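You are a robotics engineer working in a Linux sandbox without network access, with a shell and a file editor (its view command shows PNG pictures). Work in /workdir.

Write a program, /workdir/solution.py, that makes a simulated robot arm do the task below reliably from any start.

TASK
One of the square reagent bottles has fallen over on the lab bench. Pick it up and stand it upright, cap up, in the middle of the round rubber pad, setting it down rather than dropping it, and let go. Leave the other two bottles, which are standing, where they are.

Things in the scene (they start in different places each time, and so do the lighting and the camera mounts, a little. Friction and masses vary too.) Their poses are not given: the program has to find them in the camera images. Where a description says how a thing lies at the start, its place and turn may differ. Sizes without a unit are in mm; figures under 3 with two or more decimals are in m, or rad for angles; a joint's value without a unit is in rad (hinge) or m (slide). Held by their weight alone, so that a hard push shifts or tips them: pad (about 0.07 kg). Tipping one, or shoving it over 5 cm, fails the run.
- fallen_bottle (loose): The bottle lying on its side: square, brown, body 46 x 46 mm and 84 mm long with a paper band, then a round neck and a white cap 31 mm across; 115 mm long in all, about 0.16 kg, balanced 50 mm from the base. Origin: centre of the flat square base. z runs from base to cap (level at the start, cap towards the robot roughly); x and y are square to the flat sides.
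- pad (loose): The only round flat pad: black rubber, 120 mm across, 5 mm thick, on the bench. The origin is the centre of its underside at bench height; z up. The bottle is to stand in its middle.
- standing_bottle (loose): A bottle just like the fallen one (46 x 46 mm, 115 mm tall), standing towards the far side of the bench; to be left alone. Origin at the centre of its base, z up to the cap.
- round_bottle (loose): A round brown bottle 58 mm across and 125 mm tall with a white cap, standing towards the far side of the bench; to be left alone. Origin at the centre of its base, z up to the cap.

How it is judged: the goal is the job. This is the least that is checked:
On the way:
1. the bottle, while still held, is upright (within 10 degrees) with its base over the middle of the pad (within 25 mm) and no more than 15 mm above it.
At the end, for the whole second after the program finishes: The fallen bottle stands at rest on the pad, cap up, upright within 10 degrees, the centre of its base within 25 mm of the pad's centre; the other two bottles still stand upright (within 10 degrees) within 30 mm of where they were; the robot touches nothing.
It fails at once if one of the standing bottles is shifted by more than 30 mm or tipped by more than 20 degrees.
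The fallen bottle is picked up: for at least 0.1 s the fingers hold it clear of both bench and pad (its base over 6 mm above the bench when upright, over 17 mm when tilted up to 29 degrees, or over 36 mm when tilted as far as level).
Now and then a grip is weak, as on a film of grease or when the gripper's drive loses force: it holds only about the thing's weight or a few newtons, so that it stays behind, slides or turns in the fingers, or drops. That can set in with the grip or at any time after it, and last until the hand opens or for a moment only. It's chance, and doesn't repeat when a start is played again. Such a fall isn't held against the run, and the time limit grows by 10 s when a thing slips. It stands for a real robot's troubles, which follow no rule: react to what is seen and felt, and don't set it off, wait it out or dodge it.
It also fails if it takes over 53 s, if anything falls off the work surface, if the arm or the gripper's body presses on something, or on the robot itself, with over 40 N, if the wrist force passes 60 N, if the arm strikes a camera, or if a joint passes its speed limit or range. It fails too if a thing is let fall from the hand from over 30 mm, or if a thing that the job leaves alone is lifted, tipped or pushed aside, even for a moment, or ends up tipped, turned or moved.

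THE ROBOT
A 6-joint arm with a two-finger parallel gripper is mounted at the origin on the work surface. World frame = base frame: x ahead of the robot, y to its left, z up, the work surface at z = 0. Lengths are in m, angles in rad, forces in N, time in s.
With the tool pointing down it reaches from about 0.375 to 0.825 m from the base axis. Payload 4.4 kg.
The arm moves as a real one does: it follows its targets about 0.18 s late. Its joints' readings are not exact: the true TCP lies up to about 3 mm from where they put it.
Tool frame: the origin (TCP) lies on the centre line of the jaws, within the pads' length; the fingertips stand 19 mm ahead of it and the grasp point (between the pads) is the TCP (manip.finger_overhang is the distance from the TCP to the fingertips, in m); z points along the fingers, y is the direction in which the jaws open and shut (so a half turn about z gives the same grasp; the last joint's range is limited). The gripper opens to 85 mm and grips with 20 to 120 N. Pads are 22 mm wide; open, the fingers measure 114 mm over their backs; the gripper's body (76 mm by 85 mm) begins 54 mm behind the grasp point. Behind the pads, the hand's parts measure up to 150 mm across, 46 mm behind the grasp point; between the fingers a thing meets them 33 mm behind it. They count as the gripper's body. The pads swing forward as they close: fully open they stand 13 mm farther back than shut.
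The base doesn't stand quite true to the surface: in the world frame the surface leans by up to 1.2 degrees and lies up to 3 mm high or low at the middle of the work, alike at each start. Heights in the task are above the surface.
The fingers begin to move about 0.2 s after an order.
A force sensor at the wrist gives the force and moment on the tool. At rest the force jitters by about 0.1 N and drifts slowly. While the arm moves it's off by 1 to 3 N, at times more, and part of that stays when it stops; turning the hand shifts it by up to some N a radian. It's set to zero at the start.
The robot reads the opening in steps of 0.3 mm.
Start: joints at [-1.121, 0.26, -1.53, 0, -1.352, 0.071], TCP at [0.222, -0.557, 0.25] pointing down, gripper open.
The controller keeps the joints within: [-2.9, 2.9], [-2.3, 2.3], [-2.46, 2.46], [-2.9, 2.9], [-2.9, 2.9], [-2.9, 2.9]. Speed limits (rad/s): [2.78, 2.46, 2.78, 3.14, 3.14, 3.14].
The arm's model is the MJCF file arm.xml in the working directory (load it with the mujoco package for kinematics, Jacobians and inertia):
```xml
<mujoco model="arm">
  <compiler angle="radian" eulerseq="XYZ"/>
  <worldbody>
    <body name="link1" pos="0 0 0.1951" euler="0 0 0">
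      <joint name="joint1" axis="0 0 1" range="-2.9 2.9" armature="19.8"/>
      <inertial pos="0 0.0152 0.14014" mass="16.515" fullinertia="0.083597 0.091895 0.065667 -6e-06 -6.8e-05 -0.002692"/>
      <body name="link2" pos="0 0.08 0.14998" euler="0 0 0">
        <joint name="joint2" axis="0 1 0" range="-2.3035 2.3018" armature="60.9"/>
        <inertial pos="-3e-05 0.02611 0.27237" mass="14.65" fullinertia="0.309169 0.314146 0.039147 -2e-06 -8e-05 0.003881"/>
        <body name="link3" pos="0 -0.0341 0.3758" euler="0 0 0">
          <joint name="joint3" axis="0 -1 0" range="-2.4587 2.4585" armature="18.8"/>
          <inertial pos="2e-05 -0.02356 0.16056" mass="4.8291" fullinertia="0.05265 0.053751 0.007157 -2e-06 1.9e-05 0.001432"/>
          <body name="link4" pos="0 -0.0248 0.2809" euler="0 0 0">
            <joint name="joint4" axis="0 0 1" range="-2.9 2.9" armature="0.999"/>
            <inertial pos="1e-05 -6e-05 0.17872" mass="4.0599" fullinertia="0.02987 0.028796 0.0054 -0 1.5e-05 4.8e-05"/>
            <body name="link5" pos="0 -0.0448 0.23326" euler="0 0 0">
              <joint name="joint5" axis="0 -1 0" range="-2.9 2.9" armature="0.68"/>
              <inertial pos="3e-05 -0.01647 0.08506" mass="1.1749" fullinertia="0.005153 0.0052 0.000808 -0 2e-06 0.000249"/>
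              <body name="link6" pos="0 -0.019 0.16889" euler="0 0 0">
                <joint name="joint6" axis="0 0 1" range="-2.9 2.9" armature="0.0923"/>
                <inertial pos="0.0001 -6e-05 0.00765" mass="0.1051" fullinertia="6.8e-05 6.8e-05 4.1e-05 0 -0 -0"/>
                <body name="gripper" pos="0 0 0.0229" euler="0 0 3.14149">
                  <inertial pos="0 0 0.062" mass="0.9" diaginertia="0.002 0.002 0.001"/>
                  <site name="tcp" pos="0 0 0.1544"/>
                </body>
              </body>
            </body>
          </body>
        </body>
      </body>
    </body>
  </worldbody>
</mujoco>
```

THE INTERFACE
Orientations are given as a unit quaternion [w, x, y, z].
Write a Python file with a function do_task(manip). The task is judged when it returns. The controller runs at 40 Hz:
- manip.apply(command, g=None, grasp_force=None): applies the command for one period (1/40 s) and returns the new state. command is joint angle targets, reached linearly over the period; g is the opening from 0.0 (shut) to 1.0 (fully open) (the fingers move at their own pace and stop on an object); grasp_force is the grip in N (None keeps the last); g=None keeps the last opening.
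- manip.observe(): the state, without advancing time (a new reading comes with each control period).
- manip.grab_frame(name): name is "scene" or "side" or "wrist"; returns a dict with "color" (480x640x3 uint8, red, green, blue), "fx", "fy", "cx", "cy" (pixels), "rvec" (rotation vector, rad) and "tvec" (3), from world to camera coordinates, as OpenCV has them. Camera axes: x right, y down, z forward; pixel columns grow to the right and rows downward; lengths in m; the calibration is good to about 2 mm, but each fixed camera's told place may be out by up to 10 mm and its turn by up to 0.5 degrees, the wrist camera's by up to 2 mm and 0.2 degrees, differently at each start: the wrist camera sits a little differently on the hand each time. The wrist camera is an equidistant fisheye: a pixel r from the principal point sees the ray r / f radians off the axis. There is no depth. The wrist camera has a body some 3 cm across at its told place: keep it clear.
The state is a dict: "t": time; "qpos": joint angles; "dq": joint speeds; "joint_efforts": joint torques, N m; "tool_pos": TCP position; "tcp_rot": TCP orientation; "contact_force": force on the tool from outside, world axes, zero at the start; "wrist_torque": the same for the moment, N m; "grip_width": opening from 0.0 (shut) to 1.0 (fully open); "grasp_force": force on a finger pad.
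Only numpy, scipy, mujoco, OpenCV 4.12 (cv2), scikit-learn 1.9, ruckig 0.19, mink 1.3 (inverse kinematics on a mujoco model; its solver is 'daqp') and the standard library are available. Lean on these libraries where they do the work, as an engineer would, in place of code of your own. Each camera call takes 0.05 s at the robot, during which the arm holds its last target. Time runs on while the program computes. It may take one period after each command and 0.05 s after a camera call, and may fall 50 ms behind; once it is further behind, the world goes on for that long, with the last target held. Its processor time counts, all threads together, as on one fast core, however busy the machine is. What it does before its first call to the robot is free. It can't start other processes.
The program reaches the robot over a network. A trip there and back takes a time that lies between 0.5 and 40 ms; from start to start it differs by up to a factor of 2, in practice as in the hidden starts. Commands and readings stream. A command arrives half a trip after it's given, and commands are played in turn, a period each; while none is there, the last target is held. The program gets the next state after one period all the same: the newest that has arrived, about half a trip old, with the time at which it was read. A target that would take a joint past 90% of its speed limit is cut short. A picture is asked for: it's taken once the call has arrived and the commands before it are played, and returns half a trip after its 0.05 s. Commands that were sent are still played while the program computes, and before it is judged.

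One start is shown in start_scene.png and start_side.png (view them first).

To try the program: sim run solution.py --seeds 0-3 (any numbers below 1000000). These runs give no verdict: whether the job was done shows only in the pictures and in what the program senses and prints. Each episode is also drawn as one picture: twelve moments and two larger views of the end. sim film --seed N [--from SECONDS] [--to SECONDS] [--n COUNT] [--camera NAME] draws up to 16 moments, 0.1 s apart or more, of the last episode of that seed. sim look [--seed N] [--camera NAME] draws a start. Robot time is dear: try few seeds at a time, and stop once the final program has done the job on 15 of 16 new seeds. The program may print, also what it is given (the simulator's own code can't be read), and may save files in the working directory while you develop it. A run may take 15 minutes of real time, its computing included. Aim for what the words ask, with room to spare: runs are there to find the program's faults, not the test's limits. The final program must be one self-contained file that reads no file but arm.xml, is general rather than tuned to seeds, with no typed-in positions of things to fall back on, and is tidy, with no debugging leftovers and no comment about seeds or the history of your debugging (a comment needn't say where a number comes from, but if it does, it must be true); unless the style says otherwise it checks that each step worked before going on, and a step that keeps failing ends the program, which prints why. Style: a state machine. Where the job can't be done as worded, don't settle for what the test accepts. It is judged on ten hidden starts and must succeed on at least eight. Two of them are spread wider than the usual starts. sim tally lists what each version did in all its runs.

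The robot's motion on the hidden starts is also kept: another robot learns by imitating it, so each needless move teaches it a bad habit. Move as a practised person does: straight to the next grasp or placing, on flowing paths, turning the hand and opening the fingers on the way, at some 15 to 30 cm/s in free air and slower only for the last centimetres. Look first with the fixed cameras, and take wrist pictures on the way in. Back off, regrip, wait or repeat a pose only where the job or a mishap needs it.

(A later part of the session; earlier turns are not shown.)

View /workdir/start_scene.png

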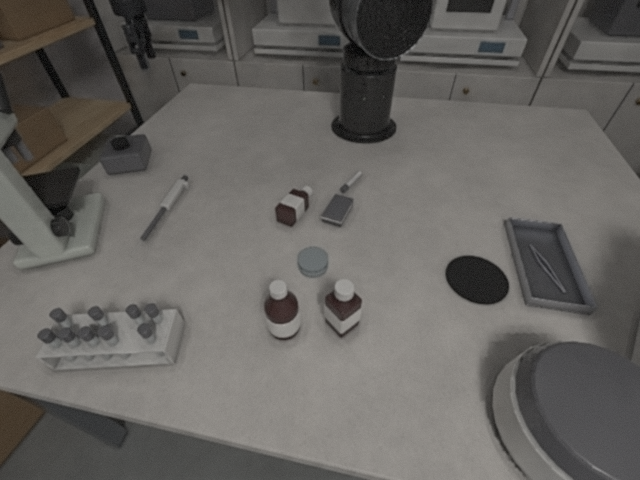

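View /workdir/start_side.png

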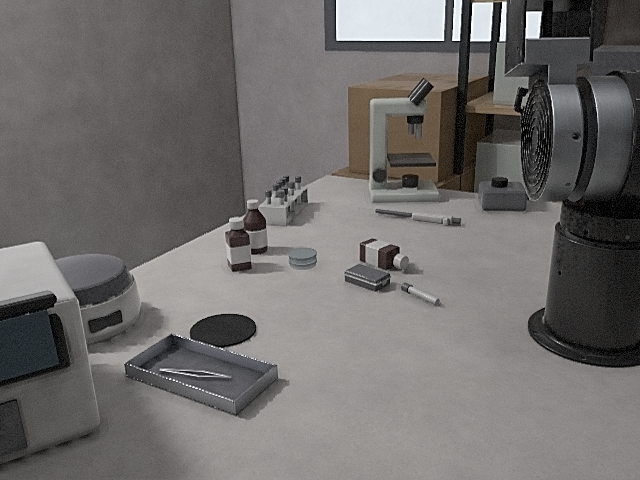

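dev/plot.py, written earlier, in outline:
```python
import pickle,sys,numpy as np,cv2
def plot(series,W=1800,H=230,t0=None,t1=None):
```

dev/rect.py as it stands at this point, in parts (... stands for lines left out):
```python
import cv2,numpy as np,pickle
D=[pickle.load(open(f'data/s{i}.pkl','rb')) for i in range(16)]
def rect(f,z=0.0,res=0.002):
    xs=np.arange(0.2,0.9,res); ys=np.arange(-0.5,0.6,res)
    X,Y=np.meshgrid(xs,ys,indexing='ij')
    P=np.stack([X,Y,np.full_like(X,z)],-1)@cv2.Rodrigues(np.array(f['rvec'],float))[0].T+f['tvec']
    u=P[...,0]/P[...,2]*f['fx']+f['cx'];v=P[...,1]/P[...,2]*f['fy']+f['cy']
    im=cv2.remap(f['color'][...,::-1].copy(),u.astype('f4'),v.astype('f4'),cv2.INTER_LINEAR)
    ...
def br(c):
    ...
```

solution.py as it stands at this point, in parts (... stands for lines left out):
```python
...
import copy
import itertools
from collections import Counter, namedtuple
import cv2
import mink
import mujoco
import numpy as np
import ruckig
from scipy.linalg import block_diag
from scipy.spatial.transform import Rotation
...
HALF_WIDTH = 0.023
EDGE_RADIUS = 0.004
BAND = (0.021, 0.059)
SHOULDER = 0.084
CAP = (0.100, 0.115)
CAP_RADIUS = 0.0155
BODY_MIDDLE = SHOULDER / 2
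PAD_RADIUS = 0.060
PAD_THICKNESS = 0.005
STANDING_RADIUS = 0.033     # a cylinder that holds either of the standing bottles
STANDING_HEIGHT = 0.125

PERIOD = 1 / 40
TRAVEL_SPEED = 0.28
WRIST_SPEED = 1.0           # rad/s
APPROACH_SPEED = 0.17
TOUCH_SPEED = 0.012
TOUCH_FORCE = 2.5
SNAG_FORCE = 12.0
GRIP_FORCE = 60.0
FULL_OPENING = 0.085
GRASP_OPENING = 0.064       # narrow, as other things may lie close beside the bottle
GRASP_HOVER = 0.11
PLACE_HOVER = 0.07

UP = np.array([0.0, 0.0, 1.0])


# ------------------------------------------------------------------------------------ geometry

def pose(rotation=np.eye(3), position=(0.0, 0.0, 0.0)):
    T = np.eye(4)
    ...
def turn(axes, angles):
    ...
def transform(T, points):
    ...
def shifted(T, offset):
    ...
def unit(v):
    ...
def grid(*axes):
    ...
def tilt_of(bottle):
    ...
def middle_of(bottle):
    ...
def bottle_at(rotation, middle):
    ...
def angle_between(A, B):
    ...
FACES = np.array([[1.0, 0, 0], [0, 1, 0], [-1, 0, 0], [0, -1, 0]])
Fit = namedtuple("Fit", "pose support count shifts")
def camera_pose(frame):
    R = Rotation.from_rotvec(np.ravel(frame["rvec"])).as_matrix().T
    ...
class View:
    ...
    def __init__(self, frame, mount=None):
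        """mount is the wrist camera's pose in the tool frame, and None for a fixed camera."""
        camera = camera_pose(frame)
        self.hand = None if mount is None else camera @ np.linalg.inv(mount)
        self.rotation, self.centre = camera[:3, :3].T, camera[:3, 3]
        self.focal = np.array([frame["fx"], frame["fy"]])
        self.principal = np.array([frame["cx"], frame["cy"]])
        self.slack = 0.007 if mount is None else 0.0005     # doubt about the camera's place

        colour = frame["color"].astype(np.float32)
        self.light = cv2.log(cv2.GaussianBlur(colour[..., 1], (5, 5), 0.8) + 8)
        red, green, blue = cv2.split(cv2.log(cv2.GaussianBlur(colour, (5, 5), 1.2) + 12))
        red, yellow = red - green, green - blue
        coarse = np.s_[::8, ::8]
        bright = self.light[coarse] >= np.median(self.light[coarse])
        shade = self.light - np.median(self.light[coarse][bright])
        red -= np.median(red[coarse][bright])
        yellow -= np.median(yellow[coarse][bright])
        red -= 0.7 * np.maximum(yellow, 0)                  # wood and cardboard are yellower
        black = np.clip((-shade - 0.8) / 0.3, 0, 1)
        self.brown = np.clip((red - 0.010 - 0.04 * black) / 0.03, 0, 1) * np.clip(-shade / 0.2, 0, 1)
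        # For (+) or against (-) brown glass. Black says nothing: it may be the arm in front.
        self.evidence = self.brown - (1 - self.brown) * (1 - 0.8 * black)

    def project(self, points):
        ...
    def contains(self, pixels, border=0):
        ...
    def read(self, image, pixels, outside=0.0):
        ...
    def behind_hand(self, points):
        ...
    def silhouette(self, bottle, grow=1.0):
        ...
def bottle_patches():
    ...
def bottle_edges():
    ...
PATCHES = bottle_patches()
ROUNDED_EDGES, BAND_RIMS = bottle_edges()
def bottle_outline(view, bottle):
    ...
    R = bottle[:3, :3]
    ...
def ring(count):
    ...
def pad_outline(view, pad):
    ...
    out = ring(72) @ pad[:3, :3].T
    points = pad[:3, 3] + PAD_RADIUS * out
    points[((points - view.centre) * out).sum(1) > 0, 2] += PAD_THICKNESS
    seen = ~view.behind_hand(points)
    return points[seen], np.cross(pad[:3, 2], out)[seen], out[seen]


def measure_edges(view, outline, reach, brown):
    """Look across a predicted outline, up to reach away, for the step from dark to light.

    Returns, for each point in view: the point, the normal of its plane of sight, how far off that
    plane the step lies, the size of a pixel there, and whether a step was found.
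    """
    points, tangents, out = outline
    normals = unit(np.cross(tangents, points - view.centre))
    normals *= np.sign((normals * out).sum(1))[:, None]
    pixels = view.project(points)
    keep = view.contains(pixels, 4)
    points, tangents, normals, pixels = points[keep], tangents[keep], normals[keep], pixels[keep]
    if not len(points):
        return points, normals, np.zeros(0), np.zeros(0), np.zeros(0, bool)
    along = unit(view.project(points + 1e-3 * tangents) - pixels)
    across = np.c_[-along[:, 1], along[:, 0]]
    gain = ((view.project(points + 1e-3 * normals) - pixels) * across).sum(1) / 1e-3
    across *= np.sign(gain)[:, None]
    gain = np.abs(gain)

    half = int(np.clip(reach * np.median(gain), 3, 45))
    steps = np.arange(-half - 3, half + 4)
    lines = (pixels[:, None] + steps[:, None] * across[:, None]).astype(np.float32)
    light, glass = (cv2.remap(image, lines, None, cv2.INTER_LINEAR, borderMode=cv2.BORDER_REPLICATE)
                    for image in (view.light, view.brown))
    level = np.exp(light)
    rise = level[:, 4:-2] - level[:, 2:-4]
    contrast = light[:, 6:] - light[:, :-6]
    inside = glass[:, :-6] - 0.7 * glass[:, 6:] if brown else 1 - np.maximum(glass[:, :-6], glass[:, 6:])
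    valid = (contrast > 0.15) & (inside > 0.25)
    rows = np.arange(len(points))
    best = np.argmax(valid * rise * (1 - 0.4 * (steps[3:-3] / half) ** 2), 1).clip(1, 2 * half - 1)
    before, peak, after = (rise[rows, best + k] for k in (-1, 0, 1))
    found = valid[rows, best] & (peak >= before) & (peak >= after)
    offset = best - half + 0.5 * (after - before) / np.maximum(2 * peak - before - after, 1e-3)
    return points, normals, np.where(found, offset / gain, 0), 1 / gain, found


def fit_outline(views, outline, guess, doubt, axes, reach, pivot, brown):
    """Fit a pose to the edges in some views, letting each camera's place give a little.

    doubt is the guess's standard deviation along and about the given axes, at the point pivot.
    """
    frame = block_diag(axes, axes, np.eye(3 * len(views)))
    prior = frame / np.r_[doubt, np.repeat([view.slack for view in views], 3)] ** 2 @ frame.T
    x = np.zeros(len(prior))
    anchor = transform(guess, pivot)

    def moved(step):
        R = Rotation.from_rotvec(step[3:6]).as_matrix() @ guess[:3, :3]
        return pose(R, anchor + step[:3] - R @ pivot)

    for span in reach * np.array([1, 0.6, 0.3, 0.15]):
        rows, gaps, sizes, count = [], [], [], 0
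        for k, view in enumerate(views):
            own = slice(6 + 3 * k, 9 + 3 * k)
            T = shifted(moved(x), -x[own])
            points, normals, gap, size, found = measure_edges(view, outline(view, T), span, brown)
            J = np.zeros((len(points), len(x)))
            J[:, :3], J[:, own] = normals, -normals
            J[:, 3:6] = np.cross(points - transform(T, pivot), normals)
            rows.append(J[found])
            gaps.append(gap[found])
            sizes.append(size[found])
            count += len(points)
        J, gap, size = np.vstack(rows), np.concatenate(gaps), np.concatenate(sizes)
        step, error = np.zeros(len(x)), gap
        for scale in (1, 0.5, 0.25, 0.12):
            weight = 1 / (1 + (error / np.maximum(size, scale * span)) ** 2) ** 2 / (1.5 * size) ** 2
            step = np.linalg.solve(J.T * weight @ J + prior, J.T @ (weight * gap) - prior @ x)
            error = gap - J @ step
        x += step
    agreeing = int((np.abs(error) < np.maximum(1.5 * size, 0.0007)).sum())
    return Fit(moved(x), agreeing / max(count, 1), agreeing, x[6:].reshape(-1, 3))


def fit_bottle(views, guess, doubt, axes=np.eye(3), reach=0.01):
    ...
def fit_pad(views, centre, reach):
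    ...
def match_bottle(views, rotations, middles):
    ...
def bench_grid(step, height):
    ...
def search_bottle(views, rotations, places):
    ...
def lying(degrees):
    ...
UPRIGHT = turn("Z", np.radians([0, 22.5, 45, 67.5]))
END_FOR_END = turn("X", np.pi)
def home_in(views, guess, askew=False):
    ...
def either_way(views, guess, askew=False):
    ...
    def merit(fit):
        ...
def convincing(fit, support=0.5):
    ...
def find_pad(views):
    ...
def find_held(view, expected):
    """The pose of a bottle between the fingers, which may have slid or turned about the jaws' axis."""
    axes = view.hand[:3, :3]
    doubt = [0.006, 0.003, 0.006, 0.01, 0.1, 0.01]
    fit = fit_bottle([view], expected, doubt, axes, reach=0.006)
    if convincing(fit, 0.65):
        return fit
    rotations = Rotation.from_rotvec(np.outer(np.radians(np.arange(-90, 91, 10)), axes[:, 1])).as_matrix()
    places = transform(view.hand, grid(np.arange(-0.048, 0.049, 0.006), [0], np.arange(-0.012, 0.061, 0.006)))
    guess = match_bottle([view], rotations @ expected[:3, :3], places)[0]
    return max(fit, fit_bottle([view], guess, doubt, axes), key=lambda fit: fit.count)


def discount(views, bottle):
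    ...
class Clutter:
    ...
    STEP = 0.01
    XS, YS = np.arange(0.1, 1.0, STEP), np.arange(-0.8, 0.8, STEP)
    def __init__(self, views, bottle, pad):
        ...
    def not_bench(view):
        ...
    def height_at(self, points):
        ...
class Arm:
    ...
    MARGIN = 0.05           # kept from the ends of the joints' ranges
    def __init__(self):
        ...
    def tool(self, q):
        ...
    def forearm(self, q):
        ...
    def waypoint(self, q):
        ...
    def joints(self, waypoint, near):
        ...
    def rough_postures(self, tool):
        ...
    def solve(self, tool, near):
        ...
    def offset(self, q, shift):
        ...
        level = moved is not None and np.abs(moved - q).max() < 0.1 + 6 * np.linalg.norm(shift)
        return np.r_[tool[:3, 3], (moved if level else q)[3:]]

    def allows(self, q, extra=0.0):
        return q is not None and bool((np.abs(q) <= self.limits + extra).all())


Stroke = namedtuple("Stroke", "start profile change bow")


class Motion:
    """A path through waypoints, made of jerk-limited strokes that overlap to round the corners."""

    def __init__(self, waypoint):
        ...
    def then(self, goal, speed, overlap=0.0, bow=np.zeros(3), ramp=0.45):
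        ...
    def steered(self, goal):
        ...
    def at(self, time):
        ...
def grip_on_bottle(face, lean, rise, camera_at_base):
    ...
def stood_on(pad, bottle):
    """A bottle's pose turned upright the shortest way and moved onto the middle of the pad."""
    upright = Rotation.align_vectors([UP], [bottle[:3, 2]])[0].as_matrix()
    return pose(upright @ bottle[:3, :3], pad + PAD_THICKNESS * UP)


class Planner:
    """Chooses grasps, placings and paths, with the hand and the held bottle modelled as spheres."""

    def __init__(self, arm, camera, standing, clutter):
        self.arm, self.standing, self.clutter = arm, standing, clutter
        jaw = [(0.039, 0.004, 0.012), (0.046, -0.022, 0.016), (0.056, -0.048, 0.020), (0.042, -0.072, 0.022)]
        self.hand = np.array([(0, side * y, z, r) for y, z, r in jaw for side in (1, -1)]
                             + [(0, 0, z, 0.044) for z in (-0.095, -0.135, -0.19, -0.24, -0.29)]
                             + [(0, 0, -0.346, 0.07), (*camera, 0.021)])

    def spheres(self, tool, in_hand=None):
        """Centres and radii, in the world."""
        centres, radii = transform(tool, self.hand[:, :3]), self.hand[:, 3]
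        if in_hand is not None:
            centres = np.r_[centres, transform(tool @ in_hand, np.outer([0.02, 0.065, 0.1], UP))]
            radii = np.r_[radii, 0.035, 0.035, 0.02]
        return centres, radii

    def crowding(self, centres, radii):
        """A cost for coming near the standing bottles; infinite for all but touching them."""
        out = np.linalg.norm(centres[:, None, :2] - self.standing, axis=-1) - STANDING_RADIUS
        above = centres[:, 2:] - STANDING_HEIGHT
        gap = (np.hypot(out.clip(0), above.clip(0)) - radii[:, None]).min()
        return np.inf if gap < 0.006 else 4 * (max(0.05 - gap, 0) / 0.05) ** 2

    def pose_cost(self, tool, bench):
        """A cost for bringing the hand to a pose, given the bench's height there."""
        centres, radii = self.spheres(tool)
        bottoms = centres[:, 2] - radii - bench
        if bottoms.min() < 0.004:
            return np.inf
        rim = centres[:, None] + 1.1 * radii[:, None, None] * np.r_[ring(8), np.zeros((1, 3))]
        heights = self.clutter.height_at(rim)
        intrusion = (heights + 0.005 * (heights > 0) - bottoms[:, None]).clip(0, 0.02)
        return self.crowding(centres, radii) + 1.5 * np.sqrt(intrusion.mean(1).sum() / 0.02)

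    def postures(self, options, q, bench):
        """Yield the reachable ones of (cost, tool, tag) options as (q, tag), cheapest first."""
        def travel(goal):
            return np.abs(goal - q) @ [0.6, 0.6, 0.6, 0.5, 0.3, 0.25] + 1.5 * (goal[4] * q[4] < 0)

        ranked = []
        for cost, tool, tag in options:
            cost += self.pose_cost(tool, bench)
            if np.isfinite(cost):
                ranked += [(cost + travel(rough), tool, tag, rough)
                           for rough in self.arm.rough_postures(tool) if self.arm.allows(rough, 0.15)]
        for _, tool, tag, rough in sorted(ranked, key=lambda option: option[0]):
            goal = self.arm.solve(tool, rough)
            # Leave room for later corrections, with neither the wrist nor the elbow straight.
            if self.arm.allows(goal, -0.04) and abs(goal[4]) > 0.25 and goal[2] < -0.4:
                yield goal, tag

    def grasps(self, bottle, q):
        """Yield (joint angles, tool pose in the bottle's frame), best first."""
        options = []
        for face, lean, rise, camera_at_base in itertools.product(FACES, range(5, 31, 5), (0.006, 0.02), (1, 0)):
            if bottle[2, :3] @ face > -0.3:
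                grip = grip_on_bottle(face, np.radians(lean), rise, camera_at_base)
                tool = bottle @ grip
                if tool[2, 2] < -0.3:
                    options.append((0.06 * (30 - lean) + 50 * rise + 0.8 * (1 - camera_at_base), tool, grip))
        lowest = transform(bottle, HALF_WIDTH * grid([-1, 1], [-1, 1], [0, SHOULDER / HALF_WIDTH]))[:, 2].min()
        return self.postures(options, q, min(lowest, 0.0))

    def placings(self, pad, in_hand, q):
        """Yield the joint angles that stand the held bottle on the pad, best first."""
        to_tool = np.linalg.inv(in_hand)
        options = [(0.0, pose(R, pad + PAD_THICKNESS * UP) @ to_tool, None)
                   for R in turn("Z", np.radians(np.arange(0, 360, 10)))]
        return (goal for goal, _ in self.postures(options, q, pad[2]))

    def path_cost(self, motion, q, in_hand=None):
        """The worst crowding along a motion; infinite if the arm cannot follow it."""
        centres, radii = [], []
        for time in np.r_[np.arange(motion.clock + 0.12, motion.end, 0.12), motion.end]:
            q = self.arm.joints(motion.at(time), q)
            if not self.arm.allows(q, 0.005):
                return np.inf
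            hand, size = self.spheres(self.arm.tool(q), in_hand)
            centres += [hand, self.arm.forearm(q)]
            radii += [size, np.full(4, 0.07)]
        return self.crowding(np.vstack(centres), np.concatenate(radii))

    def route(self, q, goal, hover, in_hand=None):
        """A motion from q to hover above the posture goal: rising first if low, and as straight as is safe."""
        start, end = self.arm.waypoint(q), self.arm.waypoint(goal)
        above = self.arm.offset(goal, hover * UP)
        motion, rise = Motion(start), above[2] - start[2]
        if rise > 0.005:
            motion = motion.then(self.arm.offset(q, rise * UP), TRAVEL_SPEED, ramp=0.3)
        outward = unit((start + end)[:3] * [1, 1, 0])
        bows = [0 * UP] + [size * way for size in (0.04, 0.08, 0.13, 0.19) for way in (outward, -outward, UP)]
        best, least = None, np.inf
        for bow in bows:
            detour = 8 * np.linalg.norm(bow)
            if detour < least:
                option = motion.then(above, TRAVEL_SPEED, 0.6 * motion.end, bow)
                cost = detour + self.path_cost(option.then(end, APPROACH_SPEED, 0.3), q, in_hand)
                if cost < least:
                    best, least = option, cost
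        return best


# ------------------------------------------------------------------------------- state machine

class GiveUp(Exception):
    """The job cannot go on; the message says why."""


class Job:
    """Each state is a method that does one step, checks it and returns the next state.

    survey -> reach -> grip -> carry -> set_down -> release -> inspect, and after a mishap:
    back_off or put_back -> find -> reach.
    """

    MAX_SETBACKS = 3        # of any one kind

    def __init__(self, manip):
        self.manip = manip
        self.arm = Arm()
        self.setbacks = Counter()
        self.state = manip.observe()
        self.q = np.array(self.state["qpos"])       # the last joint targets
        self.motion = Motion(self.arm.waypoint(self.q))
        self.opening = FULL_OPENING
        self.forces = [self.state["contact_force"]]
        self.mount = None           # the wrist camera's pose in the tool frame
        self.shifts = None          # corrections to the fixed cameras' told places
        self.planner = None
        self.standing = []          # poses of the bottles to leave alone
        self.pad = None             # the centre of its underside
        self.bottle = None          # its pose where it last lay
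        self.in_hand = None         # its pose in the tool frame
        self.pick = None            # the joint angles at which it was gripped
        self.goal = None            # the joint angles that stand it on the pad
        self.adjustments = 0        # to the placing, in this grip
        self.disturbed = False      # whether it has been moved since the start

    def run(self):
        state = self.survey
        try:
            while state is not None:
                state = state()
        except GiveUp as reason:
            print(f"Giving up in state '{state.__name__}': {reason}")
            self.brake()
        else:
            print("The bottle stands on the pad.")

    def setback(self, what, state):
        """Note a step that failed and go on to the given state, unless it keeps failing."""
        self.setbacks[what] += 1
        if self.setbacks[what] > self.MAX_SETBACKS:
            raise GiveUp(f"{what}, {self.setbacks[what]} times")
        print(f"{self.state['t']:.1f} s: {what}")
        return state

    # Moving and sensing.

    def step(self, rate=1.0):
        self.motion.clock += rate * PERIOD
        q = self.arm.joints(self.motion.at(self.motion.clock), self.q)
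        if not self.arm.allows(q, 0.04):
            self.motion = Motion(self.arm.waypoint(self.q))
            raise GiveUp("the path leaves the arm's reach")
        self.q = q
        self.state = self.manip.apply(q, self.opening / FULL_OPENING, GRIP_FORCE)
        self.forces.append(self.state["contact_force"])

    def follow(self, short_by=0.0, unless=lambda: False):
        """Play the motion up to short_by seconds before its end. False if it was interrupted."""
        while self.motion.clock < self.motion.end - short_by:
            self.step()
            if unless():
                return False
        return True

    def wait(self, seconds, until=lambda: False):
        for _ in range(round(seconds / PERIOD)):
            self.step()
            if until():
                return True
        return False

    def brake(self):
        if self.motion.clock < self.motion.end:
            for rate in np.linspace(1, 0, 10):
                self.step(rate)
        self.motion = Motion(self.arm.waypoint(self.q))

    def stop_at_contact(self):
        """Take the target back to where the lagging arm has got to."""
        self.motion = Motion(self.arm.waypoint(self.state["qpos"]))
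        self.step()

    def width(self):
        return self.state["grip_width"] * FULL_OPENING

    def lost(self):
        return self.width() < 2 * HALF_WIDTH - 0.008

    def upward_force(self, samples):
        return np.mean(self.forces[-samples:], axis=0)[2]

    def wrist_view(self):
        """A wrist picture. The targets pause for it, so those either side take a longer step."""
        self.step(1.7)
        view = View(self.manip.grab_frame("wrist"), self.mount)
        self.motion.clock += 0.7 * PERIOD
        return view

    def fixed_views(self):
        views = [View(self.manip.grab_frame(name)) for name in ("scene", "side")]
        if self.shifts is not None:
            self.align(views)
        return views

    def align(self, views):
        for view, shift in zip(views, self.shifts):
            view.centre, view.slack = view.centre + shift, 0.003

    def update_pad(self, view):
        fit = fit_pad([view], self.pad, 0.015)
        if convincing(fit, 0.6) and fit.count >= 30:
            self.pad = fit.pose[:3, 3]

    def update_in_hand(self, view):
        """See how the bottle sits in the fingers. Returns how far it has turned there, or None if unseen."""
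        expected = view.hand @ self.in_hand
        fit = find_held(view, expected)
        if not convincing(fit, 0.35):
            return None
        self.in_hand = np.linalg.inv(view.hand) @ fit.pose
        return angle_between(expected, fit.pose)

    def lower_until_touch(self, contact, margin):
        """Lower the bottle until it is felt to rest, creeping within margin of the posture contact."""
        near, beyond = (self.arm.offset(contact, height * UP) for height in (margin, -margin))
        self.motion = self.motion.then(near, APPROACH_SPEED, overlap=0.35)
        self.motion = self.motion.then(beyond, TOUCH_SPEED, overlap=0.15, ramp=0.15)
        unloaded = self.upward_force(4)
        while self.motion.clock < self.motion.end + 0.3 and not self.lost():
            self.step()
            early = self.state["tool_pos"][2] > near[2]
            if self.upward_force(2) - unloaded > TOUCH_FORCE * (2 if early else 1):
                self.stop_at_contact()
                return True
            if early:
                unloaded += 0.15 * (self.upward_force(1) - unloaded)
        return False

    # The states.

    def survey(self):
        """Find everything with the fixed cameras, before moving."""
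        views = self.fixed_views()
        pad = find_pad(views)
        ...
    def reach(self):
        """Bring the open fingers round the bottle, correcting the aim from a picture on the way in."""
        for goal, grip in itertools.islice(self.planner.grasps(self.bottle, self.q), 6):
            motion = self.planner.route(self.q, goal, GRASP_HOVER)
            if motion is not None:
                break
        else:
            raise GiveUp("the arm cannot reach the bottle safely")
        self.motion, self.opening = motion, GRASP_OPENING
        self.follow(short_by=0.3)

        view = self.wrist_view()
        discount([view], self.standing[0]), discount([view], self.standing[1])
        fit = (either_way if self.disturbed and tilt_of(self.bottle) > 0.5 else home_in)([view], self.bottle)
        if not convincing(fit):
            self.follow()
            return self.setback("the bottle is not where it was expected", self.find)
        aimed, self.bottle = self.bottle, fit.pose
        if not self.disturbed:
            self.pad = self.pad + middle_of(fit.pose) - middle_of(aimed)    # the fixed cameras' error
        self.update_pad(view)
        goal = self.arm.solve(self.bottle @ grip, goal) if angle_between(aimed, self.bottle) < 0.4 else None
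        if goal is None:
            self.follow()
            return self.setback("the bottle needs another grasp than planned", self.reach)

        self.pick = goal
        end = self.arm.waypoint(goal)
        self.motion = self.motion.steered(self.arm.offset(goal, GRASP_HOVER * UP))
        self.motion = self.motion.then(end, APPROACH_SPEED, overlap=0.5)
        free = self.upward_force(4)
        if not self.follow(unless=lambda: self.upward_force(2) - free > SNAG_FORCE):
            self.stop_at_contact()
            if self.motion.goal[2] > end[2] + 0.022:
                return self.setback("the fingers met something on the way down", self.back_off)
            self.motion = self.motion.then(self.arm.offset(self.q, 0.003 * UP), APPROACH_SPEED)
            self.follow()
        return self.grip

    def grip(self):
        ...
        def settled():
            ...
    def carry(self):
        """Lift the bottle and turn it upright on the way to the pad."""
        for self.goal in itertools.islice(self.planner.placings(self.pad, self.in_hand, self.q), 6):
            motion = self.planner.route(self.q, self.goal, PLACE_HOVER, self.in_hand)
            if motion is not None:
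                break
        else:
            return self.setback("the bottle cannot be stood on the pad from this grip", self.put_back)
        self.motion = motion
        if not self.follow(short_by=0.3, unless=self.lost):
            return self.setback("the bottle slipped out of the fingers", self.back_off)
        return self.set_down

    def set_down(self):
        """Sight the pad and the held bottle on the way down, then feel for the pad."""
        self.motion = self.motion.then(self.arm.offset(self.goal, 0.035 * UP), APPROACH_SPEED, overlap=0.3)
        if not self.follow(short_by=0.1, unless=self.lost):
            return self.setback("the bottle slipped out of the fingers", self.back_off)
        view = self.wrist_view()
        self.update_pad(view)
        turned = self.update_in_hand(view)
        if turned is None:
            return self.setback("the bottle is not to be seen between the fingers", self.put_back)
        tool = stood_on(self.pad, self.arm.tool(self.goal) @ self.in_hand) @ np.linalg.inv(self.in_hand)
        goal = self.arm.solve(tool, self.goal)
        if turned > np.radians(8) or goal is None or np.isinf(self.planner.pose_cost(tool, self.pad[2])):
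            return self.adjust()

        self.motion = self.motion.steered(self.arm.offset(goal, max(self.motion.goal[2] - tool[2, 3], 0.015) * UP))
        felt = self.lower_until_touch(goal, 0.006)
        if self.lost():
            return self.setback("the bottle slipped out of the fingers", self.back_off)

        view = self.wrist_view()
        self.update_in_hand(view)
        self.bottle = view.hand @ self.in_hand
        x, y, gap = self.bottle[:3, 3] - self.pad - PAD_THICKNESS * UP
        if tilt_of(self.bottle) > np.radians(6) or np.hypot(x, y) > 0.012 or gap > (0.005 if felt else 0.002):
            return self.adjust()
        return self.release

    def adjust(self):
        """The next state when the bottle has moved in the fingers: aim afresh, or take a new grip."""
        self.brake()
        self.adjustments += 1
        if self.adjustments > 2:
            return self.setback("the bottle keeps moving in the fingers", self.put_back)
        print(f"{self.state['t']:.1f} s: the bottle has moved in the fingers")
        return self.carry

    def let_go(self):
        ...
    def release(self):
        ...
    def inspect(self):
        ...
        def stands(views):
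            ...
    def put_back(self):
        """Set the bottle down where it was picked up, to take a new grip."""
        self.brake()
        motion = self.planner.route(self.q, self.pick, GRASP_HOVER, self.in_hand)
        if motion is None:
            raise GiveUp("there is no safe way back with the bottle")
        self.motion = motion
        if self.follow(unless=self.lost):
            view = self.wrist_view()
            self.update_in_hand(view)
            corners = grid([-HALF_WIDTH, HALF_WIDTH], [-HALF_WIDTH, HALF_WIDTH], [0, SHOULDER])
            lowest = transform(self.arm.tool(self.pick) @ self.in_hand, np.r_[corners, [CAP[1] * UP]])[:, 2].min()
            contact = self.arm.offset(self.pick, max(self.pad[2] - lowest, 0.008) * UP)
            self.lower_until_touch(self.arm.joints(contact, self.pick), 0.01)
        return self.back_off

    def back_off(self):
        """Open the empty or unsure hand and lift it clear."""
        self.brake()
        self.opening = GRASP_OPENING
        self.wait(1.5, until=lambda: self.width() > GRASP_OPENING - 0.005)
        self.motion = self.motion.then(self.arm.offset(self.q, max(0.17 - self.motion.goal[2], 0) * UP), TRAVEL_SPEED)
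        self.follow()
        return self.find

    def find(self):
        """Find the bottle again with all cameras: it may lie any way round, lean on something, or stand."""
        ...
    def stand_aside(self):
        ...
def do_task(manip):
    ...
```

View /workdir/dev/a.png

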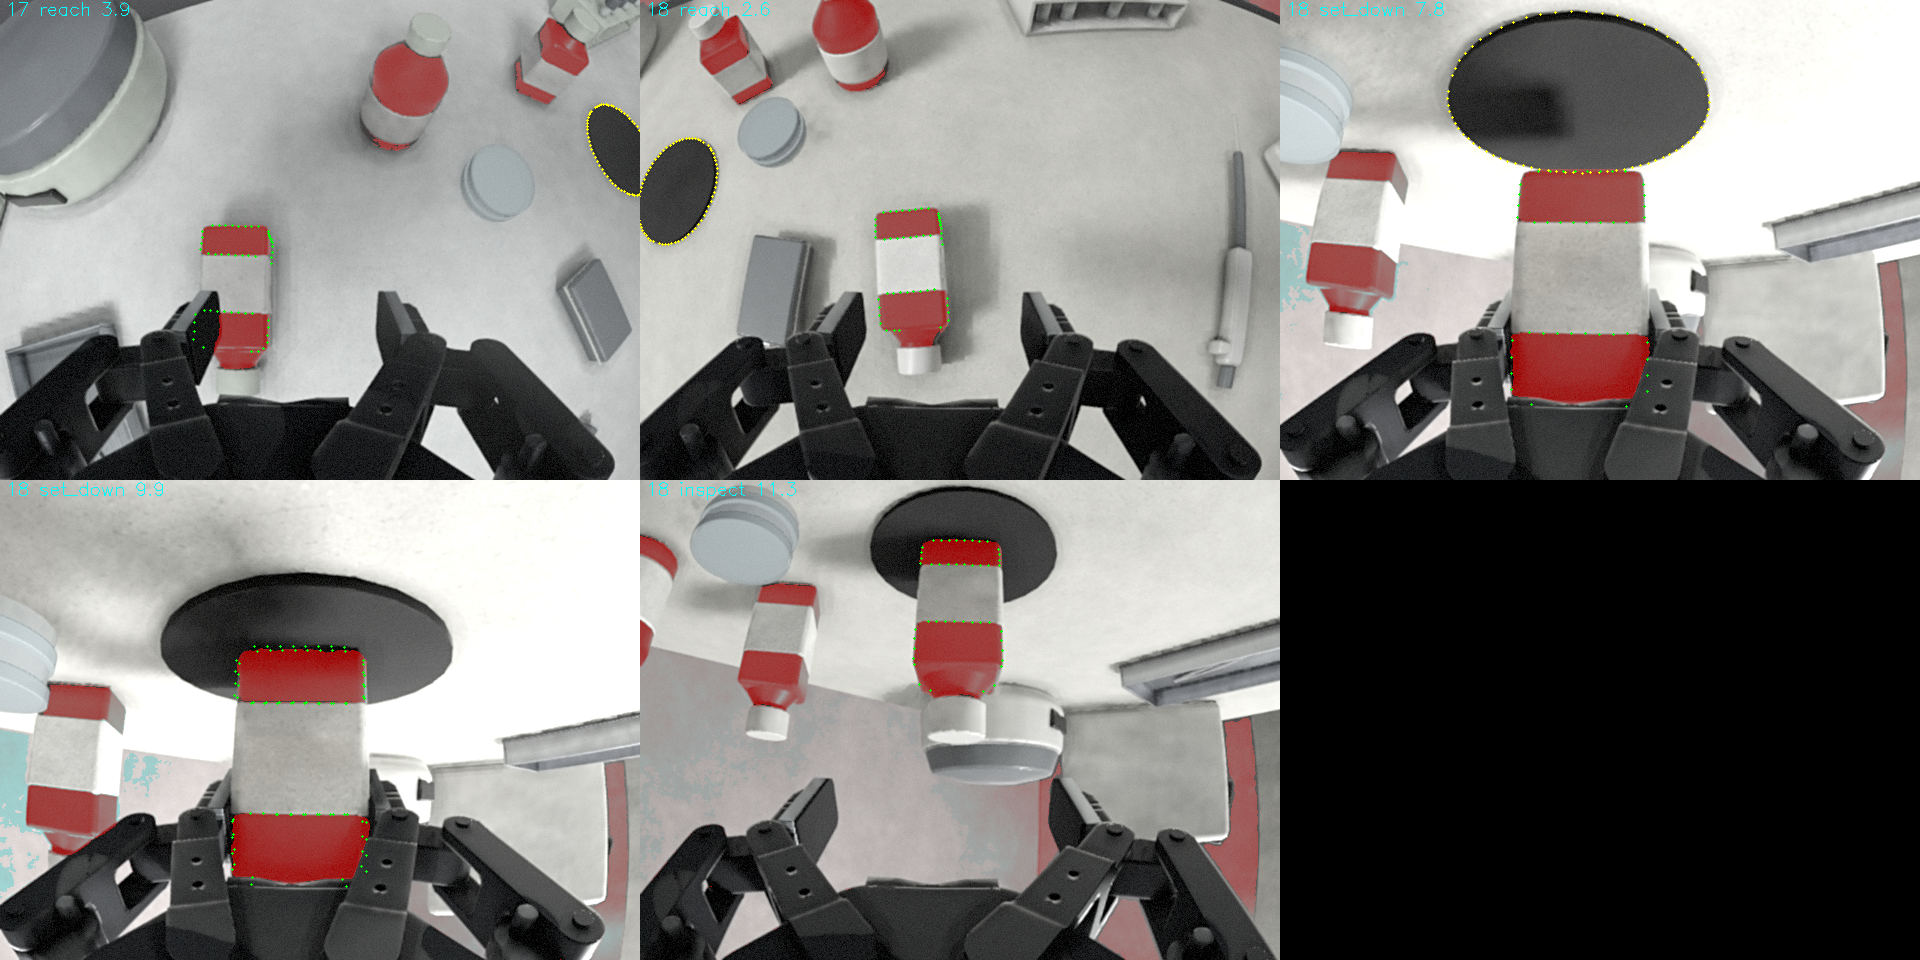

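```bash
cd /workdir; cat > dev/ed.py <<'E'
s=open('solution.py').read()
def rep(a,b):
    global s
    assert s.count(a)==1,(s.count(a),a)
    s=s.replace(a,b)
def between(a,b,new):
    global s
    i=s.index(a);j=s.index(b,i);s=s[:i]+new+s[j:]
def save(): open('solution.py','w').write(s)
E
python - <<'E'
exec(open('dev/ed.py').read())
rep("TOUCH_SPEED = 0.012","LOWERING_SPEED = 0.10\nTOUCH_SPEED = 0.005")
rep("GRIP_FORCE = 60.0","GRIP_FORCE = 45.0")
rep("GRASP_OPENING = 0.064 ","GRASP_OPENING = 0.067 ")
rep("GRASP_HOVER = 0.11","GRASP_HOVER = 0.13")
rep("PLACE_HOVER = 0.07","PLACE_HOVER = 0.075")
rep("        black = np.clip","        self.red = red\n        black = np.clip")
between("    light, glass = (cv2.remap","def fit_outline",'''    light, red, glass = (cv2.remap(image, lines, None, cv2.INTER_LINEAR, borderMode=cv2.BORDER_REPLICATE)
                         for image in (view.light, view.red, view.brown))
    before, after = np.s_[:, :-6], np.s_[:, 6:]
    lighter = light[after] - light[before] > 0.15
    if brown:
        leaves = glass[before] - 0.7 * glass[after]
        offset, found = steepest(np.exp(light), lighter & (leaves > 0.25))
        # Against the black pad only the colour changes; against the fingers that would mislead.
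        by_colour, coloured = steepest(-red, (leaves > 0.7) & ~view.behind_hand(points)[:, None])
        offset, found = np.where(found, offset, by_colour), found | coloured
    else:
        offset, found = steepest(np.exp(light), lighter & (np.maximum(glass[before], glass[after]) < 0.75))
    return points, normals, offset / gain, 1 / gain, found


''')
rep("def measure_edges",'''def steepest(profiles, allowed):
    """The offset from each profile's middle of its steepest allowed rise, and whether it has one."""
    rise = profiles[:, 4:-2] - profiles[:, 2:-4]
    half, rows = rise.shape[1] // 2, np.arange(len(rise))
    nearness = 1 - 0.4 * np.linspace(-1, 1, rise.shape[1]) ** 2
    best = np.argmax(allowed * rise * nearness, 1).clip(1, 2 * half - 1)
    left, peak, right = (rise[rows, best + k] for k in (-1, 0, 1))
    found = allowed[rows, best] & (peak >= left) & (peak >= right)
    return np.where(found, best - half + 0.5 * (right - left) / np.maximum(2 * peak - left - right, 1e-6), 0), found


def measure_edges''')
rep("for the step from dark to light.","for the edge of the brown glass or the pad.")
rep("plane the step lies, the size of a pixel there, and whether a step was found.","plane the edge lies, the size of a pixel there, and whether an edge was found.")
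rep("    return max(fit, fit_bottle([view], guess, doubt, axes), key=lambda fit: fit.count)","    moved = fit_bottle([view], guess, doubt, axes)\n    return moved if moved.count > fit.count + 3 else fit")
rep('Stroke = namedtuple','''class Feedforward:
    """Offsets the targets of the three big joints by what their friction and inertia would hold back.

    Without it they stick at each reversal, and the hand strays several millimetres from its path.
    The figures are fitted to the arm's response.
    """

    STIFFNESS = np.array([5770.0, 7690.0, 4930.0])      # N m / rad
    FRICTION = np.array([21.0, 35.0, 26.0])             # N m
    DAMPING = np.array([18.0, 40.0, 34.0])              # N m s / rad
    INERTIA = np.array([21.0, 62.0, 20.0])              # kg m^2
    LAG = 0.085                                         # s, of the joints behind the servo's reference
    INTEGRAL_RATE = 4.2                                 # 1 / s, of the servo's own integral term,
    INTEGRAL_BELOW = 0.3                                # which acts only below this joint speed

    def __init__(self):
        self.speed = np.zeros(6)
        self.drag = np.zeros(3)
        self.integral = np.zeros(3)

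    def offset(self, speed):
        change = (speed - self.speed) * (1 - np.exp(-PERIOD / self.LAG))
        self.speed += change
        big = self.speed[:3]
        self.drag += (np.sign(big) - self.drag) * (1 - np.exp(-np.abs(big) * PERIOD / 0.0002))
        torque = self.FRICTION * self.drag + self.DAMPING * big + self.INERTIA * change[:3] / PERIOD - self.integral
        if np.abs(self.speed).max() < self.INTEGRAL_BELOW:
            self.integral += self.INTEGRAL_RATE * PERIOD * torque
        return np.r_[torque / self.STIFFNESS, 0, 0, 0]


Stroke = namedtuple''')
rep("        self.arm = Arm()\n","        self.arm = Arm()\n        self.feedforward = Feedforward()\n")
between("    def step(self, rate","    def wait(",'''    def step(self, rate=1.0, skip=0.0):
        """One control period along the motion, at a share of its speed, jumping skip seconds ahead."""
        self.motion.clock += rate * PERIOD + skip
        q = self.arm.joints(self.motion.at(self.motion.clock), self.q)
        if not self.arm.allows(q, 0.03):
            self.motion = Motion(self.arm.waypoint(self.q))
            raise GiveUp("the path leaves the arm's reach")
        target = q + self.feedforward.offset((q - self.q) / (PERIOD + skip))
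        self.q = q
        self.state = self.manip.apply(target, self.opening / FULL_OPENING, GRIP_FORCE)
        self.forces.append(self.state["contact_force"])

    def follow(self, until=None, unless=lambda: False):
        """Play the motion to its end, or to the time until on its clock. False if it was interrupted."""
        while self.motion.clock < (self.motion.end if until is None else until):
            self.step()
            if unless():
                return False
        return True

''')
between("    def wrist_view","    def fixed_views",'''    def wrist_view(self):
        """A wrist picture. The targets pause for it, so those either side of it skip ahead."""
        self.step(skip=PERIOD)
        frame = self.manip.grab_frame("wrist")
        self.step(skip=PERIOD)
        return View(frame, self.mount)

''')
rep('''        if convincing(fit, 0.6) and fit.count >= 30:
            self.pad = fit.pose[:3, 3]
''','''        seen = convincing(fit, 0.6) and fit.count >= 25
        if seen:
            self.pad = fit.pose[:3, 3]
        return seen
''')
between("    def lower_until_touch","    # The states.",'''    def feel_down(self, contact, margin):
        """From margin above the posture contact, creep on down until the bottle is felt to rest."""
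        slow_from = self.motion.end
        beyond = self.arm.offset(contact, -(margin + 0.002) * UP)
        self.motion = self.motion.then(beyond, TOUCH_SPEED, overlap=0.25, ramp=0.15)
        unloaded = self.upward_force(4)
        while self.motion.clock < self.motion.end + 0.25 and not self.lost():
            self.step()
            early = self.motion.clock < slow_from
            if self.upward_force(1) - unloaded > TOUCH_FORCE * (2 if early else 1):
                self.stop_at_contact()
                return True
            if early:
                unloaded += 0.15 * (self.upward_force(1) - unloaded)
        return False

''')
between("        self.motion, self.opening = motion, GRASP_OPENING","        free = self.up",'''        self.motion, self.opening = motion.then(self.arm.waypoint(goal), APPROACH_SPEED, CORNER), GRASP_OPENING
        self.follow(until=motion.end - 0.1)

        view = self.wrist_view()
        for standing in self.standing:
            discount([view], standing)
        fit = (either_way if self.disturbed and tilt_of(self.bottle) > 0.5 else home_in)([view], self.bottle)
        if not convincing(fit):
            self.brake()
            return self.setback("the bottle is not where it was expected", self.back_off)
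        aimed, self.bottle = self.bottle, fit.pose
        error = middle_of(self.bottle) - middle_of(aimed)
        if not self.disturbed:
            self.pad = self.pad + error * [1, 1, 0]         # the fixed cameras misplace both alike
        near = angle_between(aimed, self.bottle) < 0.3 and np.linalg.norm(error) < 0.02
        self.pick = self.arm.solve(self.bottle @ grip, goal) if near else None
        if self.pick is None:
            self.brake()
            return self.setback("the bottle needs another grasp than planned", self.reach)

        end = self.arm.waypoint(self.pick)
        self.motion = self.motion.steered(end)
''')
rep("PLACE_HOVER = 0.075","PLACE_HOVER = 0.075\nCORNER = 0.5                # s by which a descent begins before the travel ends")
rep("option.then(end, APPROACH_SPEED, 0.3)","option.then(end, APPROACH_SPEED, CORNER)")
between("        self.motion = motion\n        if not self.follow(short_by","        if self.lost():\n            return self.setback(\"the bottle slipped out of the fingers\", self.back_off)\n\n        view",'''        self.motion = motion
        if not self.follow(until=motion.end - CORNER - 0.1, unless=self.lost):
            return self.setback("the bottle slipped out of the fingers", self.back_off)
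        return self.check_hold(self.wrist_view()) or self.set_down

    def set_down(self):
        """Sight the pad and the held bottle on the way down, then feel for the pad."""
        self.motion = self.motion.then(self.arm.offset(self.goal, 0.004 * UP), LOWERING_SPEED, CORNER - 0.15, ramp=0.5)
        if not self.follow(until=self.motion.end - 0.8, unless=self.lost):
            return self.setback("the bottle slipped out of the fingers", self.back_off)
        view = self.wrist_view()
        margin = 0.0025 if self.update_pad(view) else 0.008
        if mishap := self.check_hold(view):
            return mishap
        tool = stood_on(self.pad, self.arm.tool(self.goal) @ self.in_hand) @ np.linalg.inv(self.in_hand)
        goal = self.arm.solve(tool, self.goal)
        if goal is None or np.isinf(self.planner.pose_cost(tool, self.pad[2])):
            return self.adjust()

        self.motion = self.motion.steered(self.arm.offset(goal, margin * UP))
        felt = self.feel_down(goal, margin)
''')
between("    def update_in_hand","    def feel_down",'''    def update_in_hand(self, view):
        """See how the bottle sits in the fingers. False if it is not to be seen there."""
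        fit = find_held(view, view.hand @ self.in_hand)
        if convincing(fit, 0.35):
            self.in_hand = np.linalg.inv(view.hand) @ fit.pose
        return convincing(fit, 0.35)

''')
rep("    def adjust(self):",'''    def check_hold(self, view):
        """The next state if a picture shows that the bottle has slipped, and None if it has not."""
        before = self.in_hand
        if not self.update_in_hand(view):
            return self.setback("the bottle is not to be seen between the fingers", self.put_back)
        slid = np.linalg.norm(self.in_hand[:3, 3] - before[:3, 3])
        return self.adjust() if slid > 0.009 or angle_between(before, self.in_hand) > np.radians(7) else None

    def adjust(self):''')
rep('''            contact = self.arm.offset(self.pick, max(self.pad[2] - lowest, 0.008) * UP)
            self.lower_until_touch(self.arm.joints(contact, self.pick), 0.01)
''','''            height = max(self.pad[2] - lowest, 0.006)
            self.motion = self.motion.then(self.arm.offset(self.pick, (height + 0.008) * UP), APPROACH_SPEED)
            self.feel_down(self.arm.joints(self.arm.offset(self.pick, height * UP), self.pick), 0.008)
''')
save()
E
cat > dev/servo.py <<'E'
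import pickle,sys
sys.path.insert(0,'dev');from plot import plot
exec(open('solution.py').read())
np.set_printoptions(precision=1,suppress=True,linewidth=190)
class Fake:
    def __init__(s,d,sc=1):
        s.d=d;s.st=dict(d['state']);q=s.st['qpos'].copy();s.u=[q]*31;s.r=q.copy();s.r2=q.copy();s.y=q.copy();s.v=np.zeros(6);s.I=np.zeros(3);s.t=0;s.log=[];s.sc=sc;s.ideal=q.copy();s.iu=[q]*31;s.ir=q.copy()
    def observe(s): return s.st
    def grab_frame(s,n):
        for k in range(4): s.apply(s.u[-1])
        return s.d[n]
    def apply(s,q,g=None,f=None):
        h=.0025;a=s.u[-1];ia=s.iu[-1];F=Feedforward
        for k in range(1,11):
            s.u.append(a+(q-a)*k/10);s.r+=(s.u[-31]-s.r)*(1-np.exp(-h/.052));s.r2+=(s.r-s.r2)*(1-np.exp(-h/.085))
            s.iu.append(ia+(s.job.q-ia)*k/10);s.ir+=(s.iu[-31]-s.ir)*(1-np.exp(-h/.052));s.ideal+=(s.ir-s.ideal)*(1-np.exp(-h/.085))
            if np.abs(s.v).max()<.3: s.I+=4.2*F.STIFFNESS*(s.r2-s.y)[:3]*h
            f=F.STIFFNESS*((s.r-s.y)[:3]-.085*s.v[:3])+s.I
            w=s.v[:3]+h*(f-F.DAMPING*s.v[:3])/F.INERTIA;c=h*F.FRICTION*s.sc/F.INERTIA
            s.v[:3]=np.sign(w)*np.maximum(np.abs(w)-c,0);s.v[3:]=(s.r2-s.y)[3:]/h;s.y+=s.v*h
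        s.t+=.025;A=s.job.arm;p=A.tool(s.y)[:3,3];s.log.append((s.t,p,A.tool(s.ideal)[:3,3]))
        s.st.update(qpos=s.y.copy(),t=s.t,tool_pos=p);return s.st
off=Feedforward.offset;S=[]
for i in (0,1,3,6,8):
  for ff,sc in ((0,1),(1,1),(1,.8),(1,1.2)):
    Feedforward.offset=off if ff else (lambda s,v:0)
    m=Fake(pickle.load(open(f'data/s{i}.pkl','rb')),sc);j=m.job=Job(m);j.survey();P=j.planner
    g,grip=next(P.grasps(j.bottle,j.q));mo=P.route(j.q,g,GRASP_HOVER);j.motion=mo.then(j.arm.waypoint(g),APPROACH_SPEED,CORNER);j.follow(mo.end-.1);j.wrist_view()
    z1=m.st['tool_pos']-j.arm.waypoint(g)[:3];c1=j.motion.at(j.motion.clock)[2]-j.arm.waypoint(g)[2]
    j.motion=j.motion.steered(j.motion.goal+[.005,-.005,0,0,0,0]);a=len(m.log);j.follow();j.wait(.45);b=len(m.log)
    L=np.array([x[1] for x in m.log[a:b]])-j.motion.goal[:3];e1=np.linalg.norm(L[L[:,2]<.04,:2],axis=1).max(),L[:,2].min()
    ih=np.linalg.inv(grip);p,mo=next((p,k) for p in P.placings(j.pad,ih,j.q) if (k:=P.route(j.q,p,PLACE_HOVER,ih)))
    j.motion=mo;j.follow(mo.end-CORNER-.1);j.wrist_view();j.motion=j.motion.then(j.arm.offset(p,.004*UP),LOWERING_SPEED,CORNER-.15,ramp=.5);j.follow(j.motion.end-.8);j.step();z2=m.st['tool_pos']-j.arm.waypoint(p)[:3];j.wrist_view();c2=j.motion.at(j.motion.clock)[2]-j.arm.waypoint(p)[2]
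    j.motion=j.motion.steered(j.arm.offset(p,.0025*UP)+[.003,.003,0,0,0,0]);a=len(m.log);j.st=None;j.lost=lambda:False;j.feel_down(p,.0025)
    z=np.array([x[1][2] for x in m.log[a:]])-j.arm.waypoint(p)[2];vz=np.gradient(z,.025)
    print(i,ff,sc,'pic',z1*1000,round(c1*1000),'lat,zmin',np.array(e1)*1000,'| pic',z2*1000,round(c2*1000),'v at 2,1,0,-1',np.array([vz[np.argmax(z<x)] for x in (.002,.001,0,-.001)])*1000,'T',np.argmax(z<0)*.025)
    if i==1 and sc==1:
        t=np.array([x[0] for x in m.log]);p=np.array([x[1] for x in m.log]);e=p-np.array([x[2] for x in m.log])
        S+=[('err',[(t,e[:,k]*1000) for k in range(3)]),('speed',[(t,np.linalg.norm(np.gradient(p,t,axis=0),axis=1))])]
plot(S)
E
python dev/servo.py
```

View /workdir/dev/a.png

```text
0 0 1 pic [ -0.5  -3.  121. ] 98 lat,zmin [10.1 -2.5] | pic [ 1.  -0.9 65.3] 35 v at 2,1,0,-1 [-12.  -10.5  -6.9  -2.3] T 1.5750000000000002
0 1 1 pic [ -2.1  -3.6 116.6] 98 lat,zmin [2.8 1.2] | pic [-0.3  0.9 61.5] 35 v at 2,1,0,-1 [-7.2 -7.5 -7.5 -4.3] T 1.35
0 1 0.8 pic [ -2.3  -3.5 116.1] 98 lat,zmin [1.8 1.3] | pic [-0.1  0.3 61.5] 35 v at 2,1,0,-1 [ -8.  -12.  -10.5  -3.9] T 1.2750000000000001
0 1 1.2 pic [ -1.9  -3.8 117.1] 98 lat,zmin [4.8 1.1] | pic [-0.1  0.1 61.5] 35 v at 2,1,0,-1 [-7.3 -7.4 -2.9 -6.1] T 1.425
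1 0 1 pic [ -2.4  -3.4 116.3] 96 lat,zmin [8.3 1. ] | pic [ 0.4  1.3 65.2] 35 v at 2,1,0,-1 [-11.5 -12.9 -11.1  -5.3] T 1.4000000000000001
1 1 1 pic [ -0.7  -3.3 114.8] 96 lat,zmin [2.3 0.2] | pic [-0.1  0.1 61.3] 35 v at 2,1,0,-1 [-8.1 -9.4 -6.5 -2.7] T 1.3
1 1 0.8 pic [ -0.4  -3.  114.9] 96 lat,zmin [1.9 0.2] | pic [ 0.   0.  61.3] 35 v at 2,1,0,-1 [-8.1 -9.4 -6.5 -2.7] T 1.3
1 1 1.2 pic [ -1.   -3.6 114.8] 96 lat,zmin [3.3 0.2] | pic [-0.3  0.2 61.1] 35 v at 2,1,0,-1 [-8.2 -9.4 -6.5 -2.7] T 1.3
3 0 1 pic [ -0.9  -4.4 116.8] 98 lat,zmin [6.7 0.9] | pic [-2.2  0.7 62. ] 34 v at 2,1,0,-1 [-10.9 -11.7 -10.1  -6.1] T 1.425
3 1 1 pic [  1.5  -4.1 116.7] 98 lat,zmin [1.7 0.2] | pic [-1.8 -0.3 59.5] 34 v at 2,1,0,-1 [-6.9 -8.8 -6.1 -2.9] T 1.3
3 1 0.8 pic [  1.6  -3.9 116.6] 98 lat,zmin [1.5 0.2] | pic [-0.9 -0.1 60.1] 34 v at 2,1,0,-1 [-6.9 -8.8 -6.1 -2.9] T 1.3
3 1 1.2 pic [  1.3  -4.4 116.7] 98 lat,zmin [2.7 0.2] | pic [-2.7 -0.5 58.9] 34 v at 2,1,0,-1 [-6.9 -8.8 -6.2 -2.9] T 1.3
6 0 1 pic [  0.8  -2.6 119.6] 96 lat,zmin [4.6 0.3] | pic [-0.1 -1.2 66. ] 36 v at 2,1,0,-1 [-9.  -9.6 -6.2 -7.3] T 1.625
6 1 1 pic [ -0.3  -3.5 116.4] 96 lat,zmin [2.3 0.3] | pic [-0.7  0.2 61.8] 36 v at 2,1,0,-1 [-6.7 -8.  -7.7 -4.2] T 1.375
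6 1 0.8 pic [ -1.   -3.5 115.5] 96 lat,zmin [2.4 0.3] | pic [-0.5  0.3 62. ] 36 v at 2,1,0,-1 [ -8.4 -12.4 -10.4  -3.7] T 1.2750000000000001
6 1 1.2 pic [  0.   -3.5 117. ] 96 lat,zmin [2.6 0.3] | pic [-0.8 -0.3 61.7] 36 v at 2,1,0,-1 [-6.7 -6.6 -4.8 -6. ] T 1.475
8 0 1 pic [  0.7  -3.5 121.6] 98 lat,zmin [ 6.4 -2.7] | pic [ 1.6 -2.  67.4] 36 v at 2,1,0,-1 [-20.2  -2.3 -11.2  -4.5] T 1.5250000000000001
8 1 1 pic [ -1.7  -4.1 116.2] 98 lat,zmin [3.  1.1] | pic [-0.4  0.5 61.6] 36 v at 2,1,0,-1 [-9.6 -9.4 -5.  -5.3] T 1.35
8 1 0.8 pic [ -2.   -3.9 115.6] 98 lat,zmin [2.7 1.3] | pic [-0.6  0.5 61.3] 36 v at 2,1,0,-1 [-9.5 -9.3 -7.9 -5.6] T 1.3250000000000002
8 1 1.2 pic [ -1.4  -4.2 116.8] 98 lat,zmin [3.4 1. ] | pic [-0.3  0.3 61.8] 36 v at 2,1,0,-1 [-9.6 -9.4 -5.  -3.6] T 1.35
```

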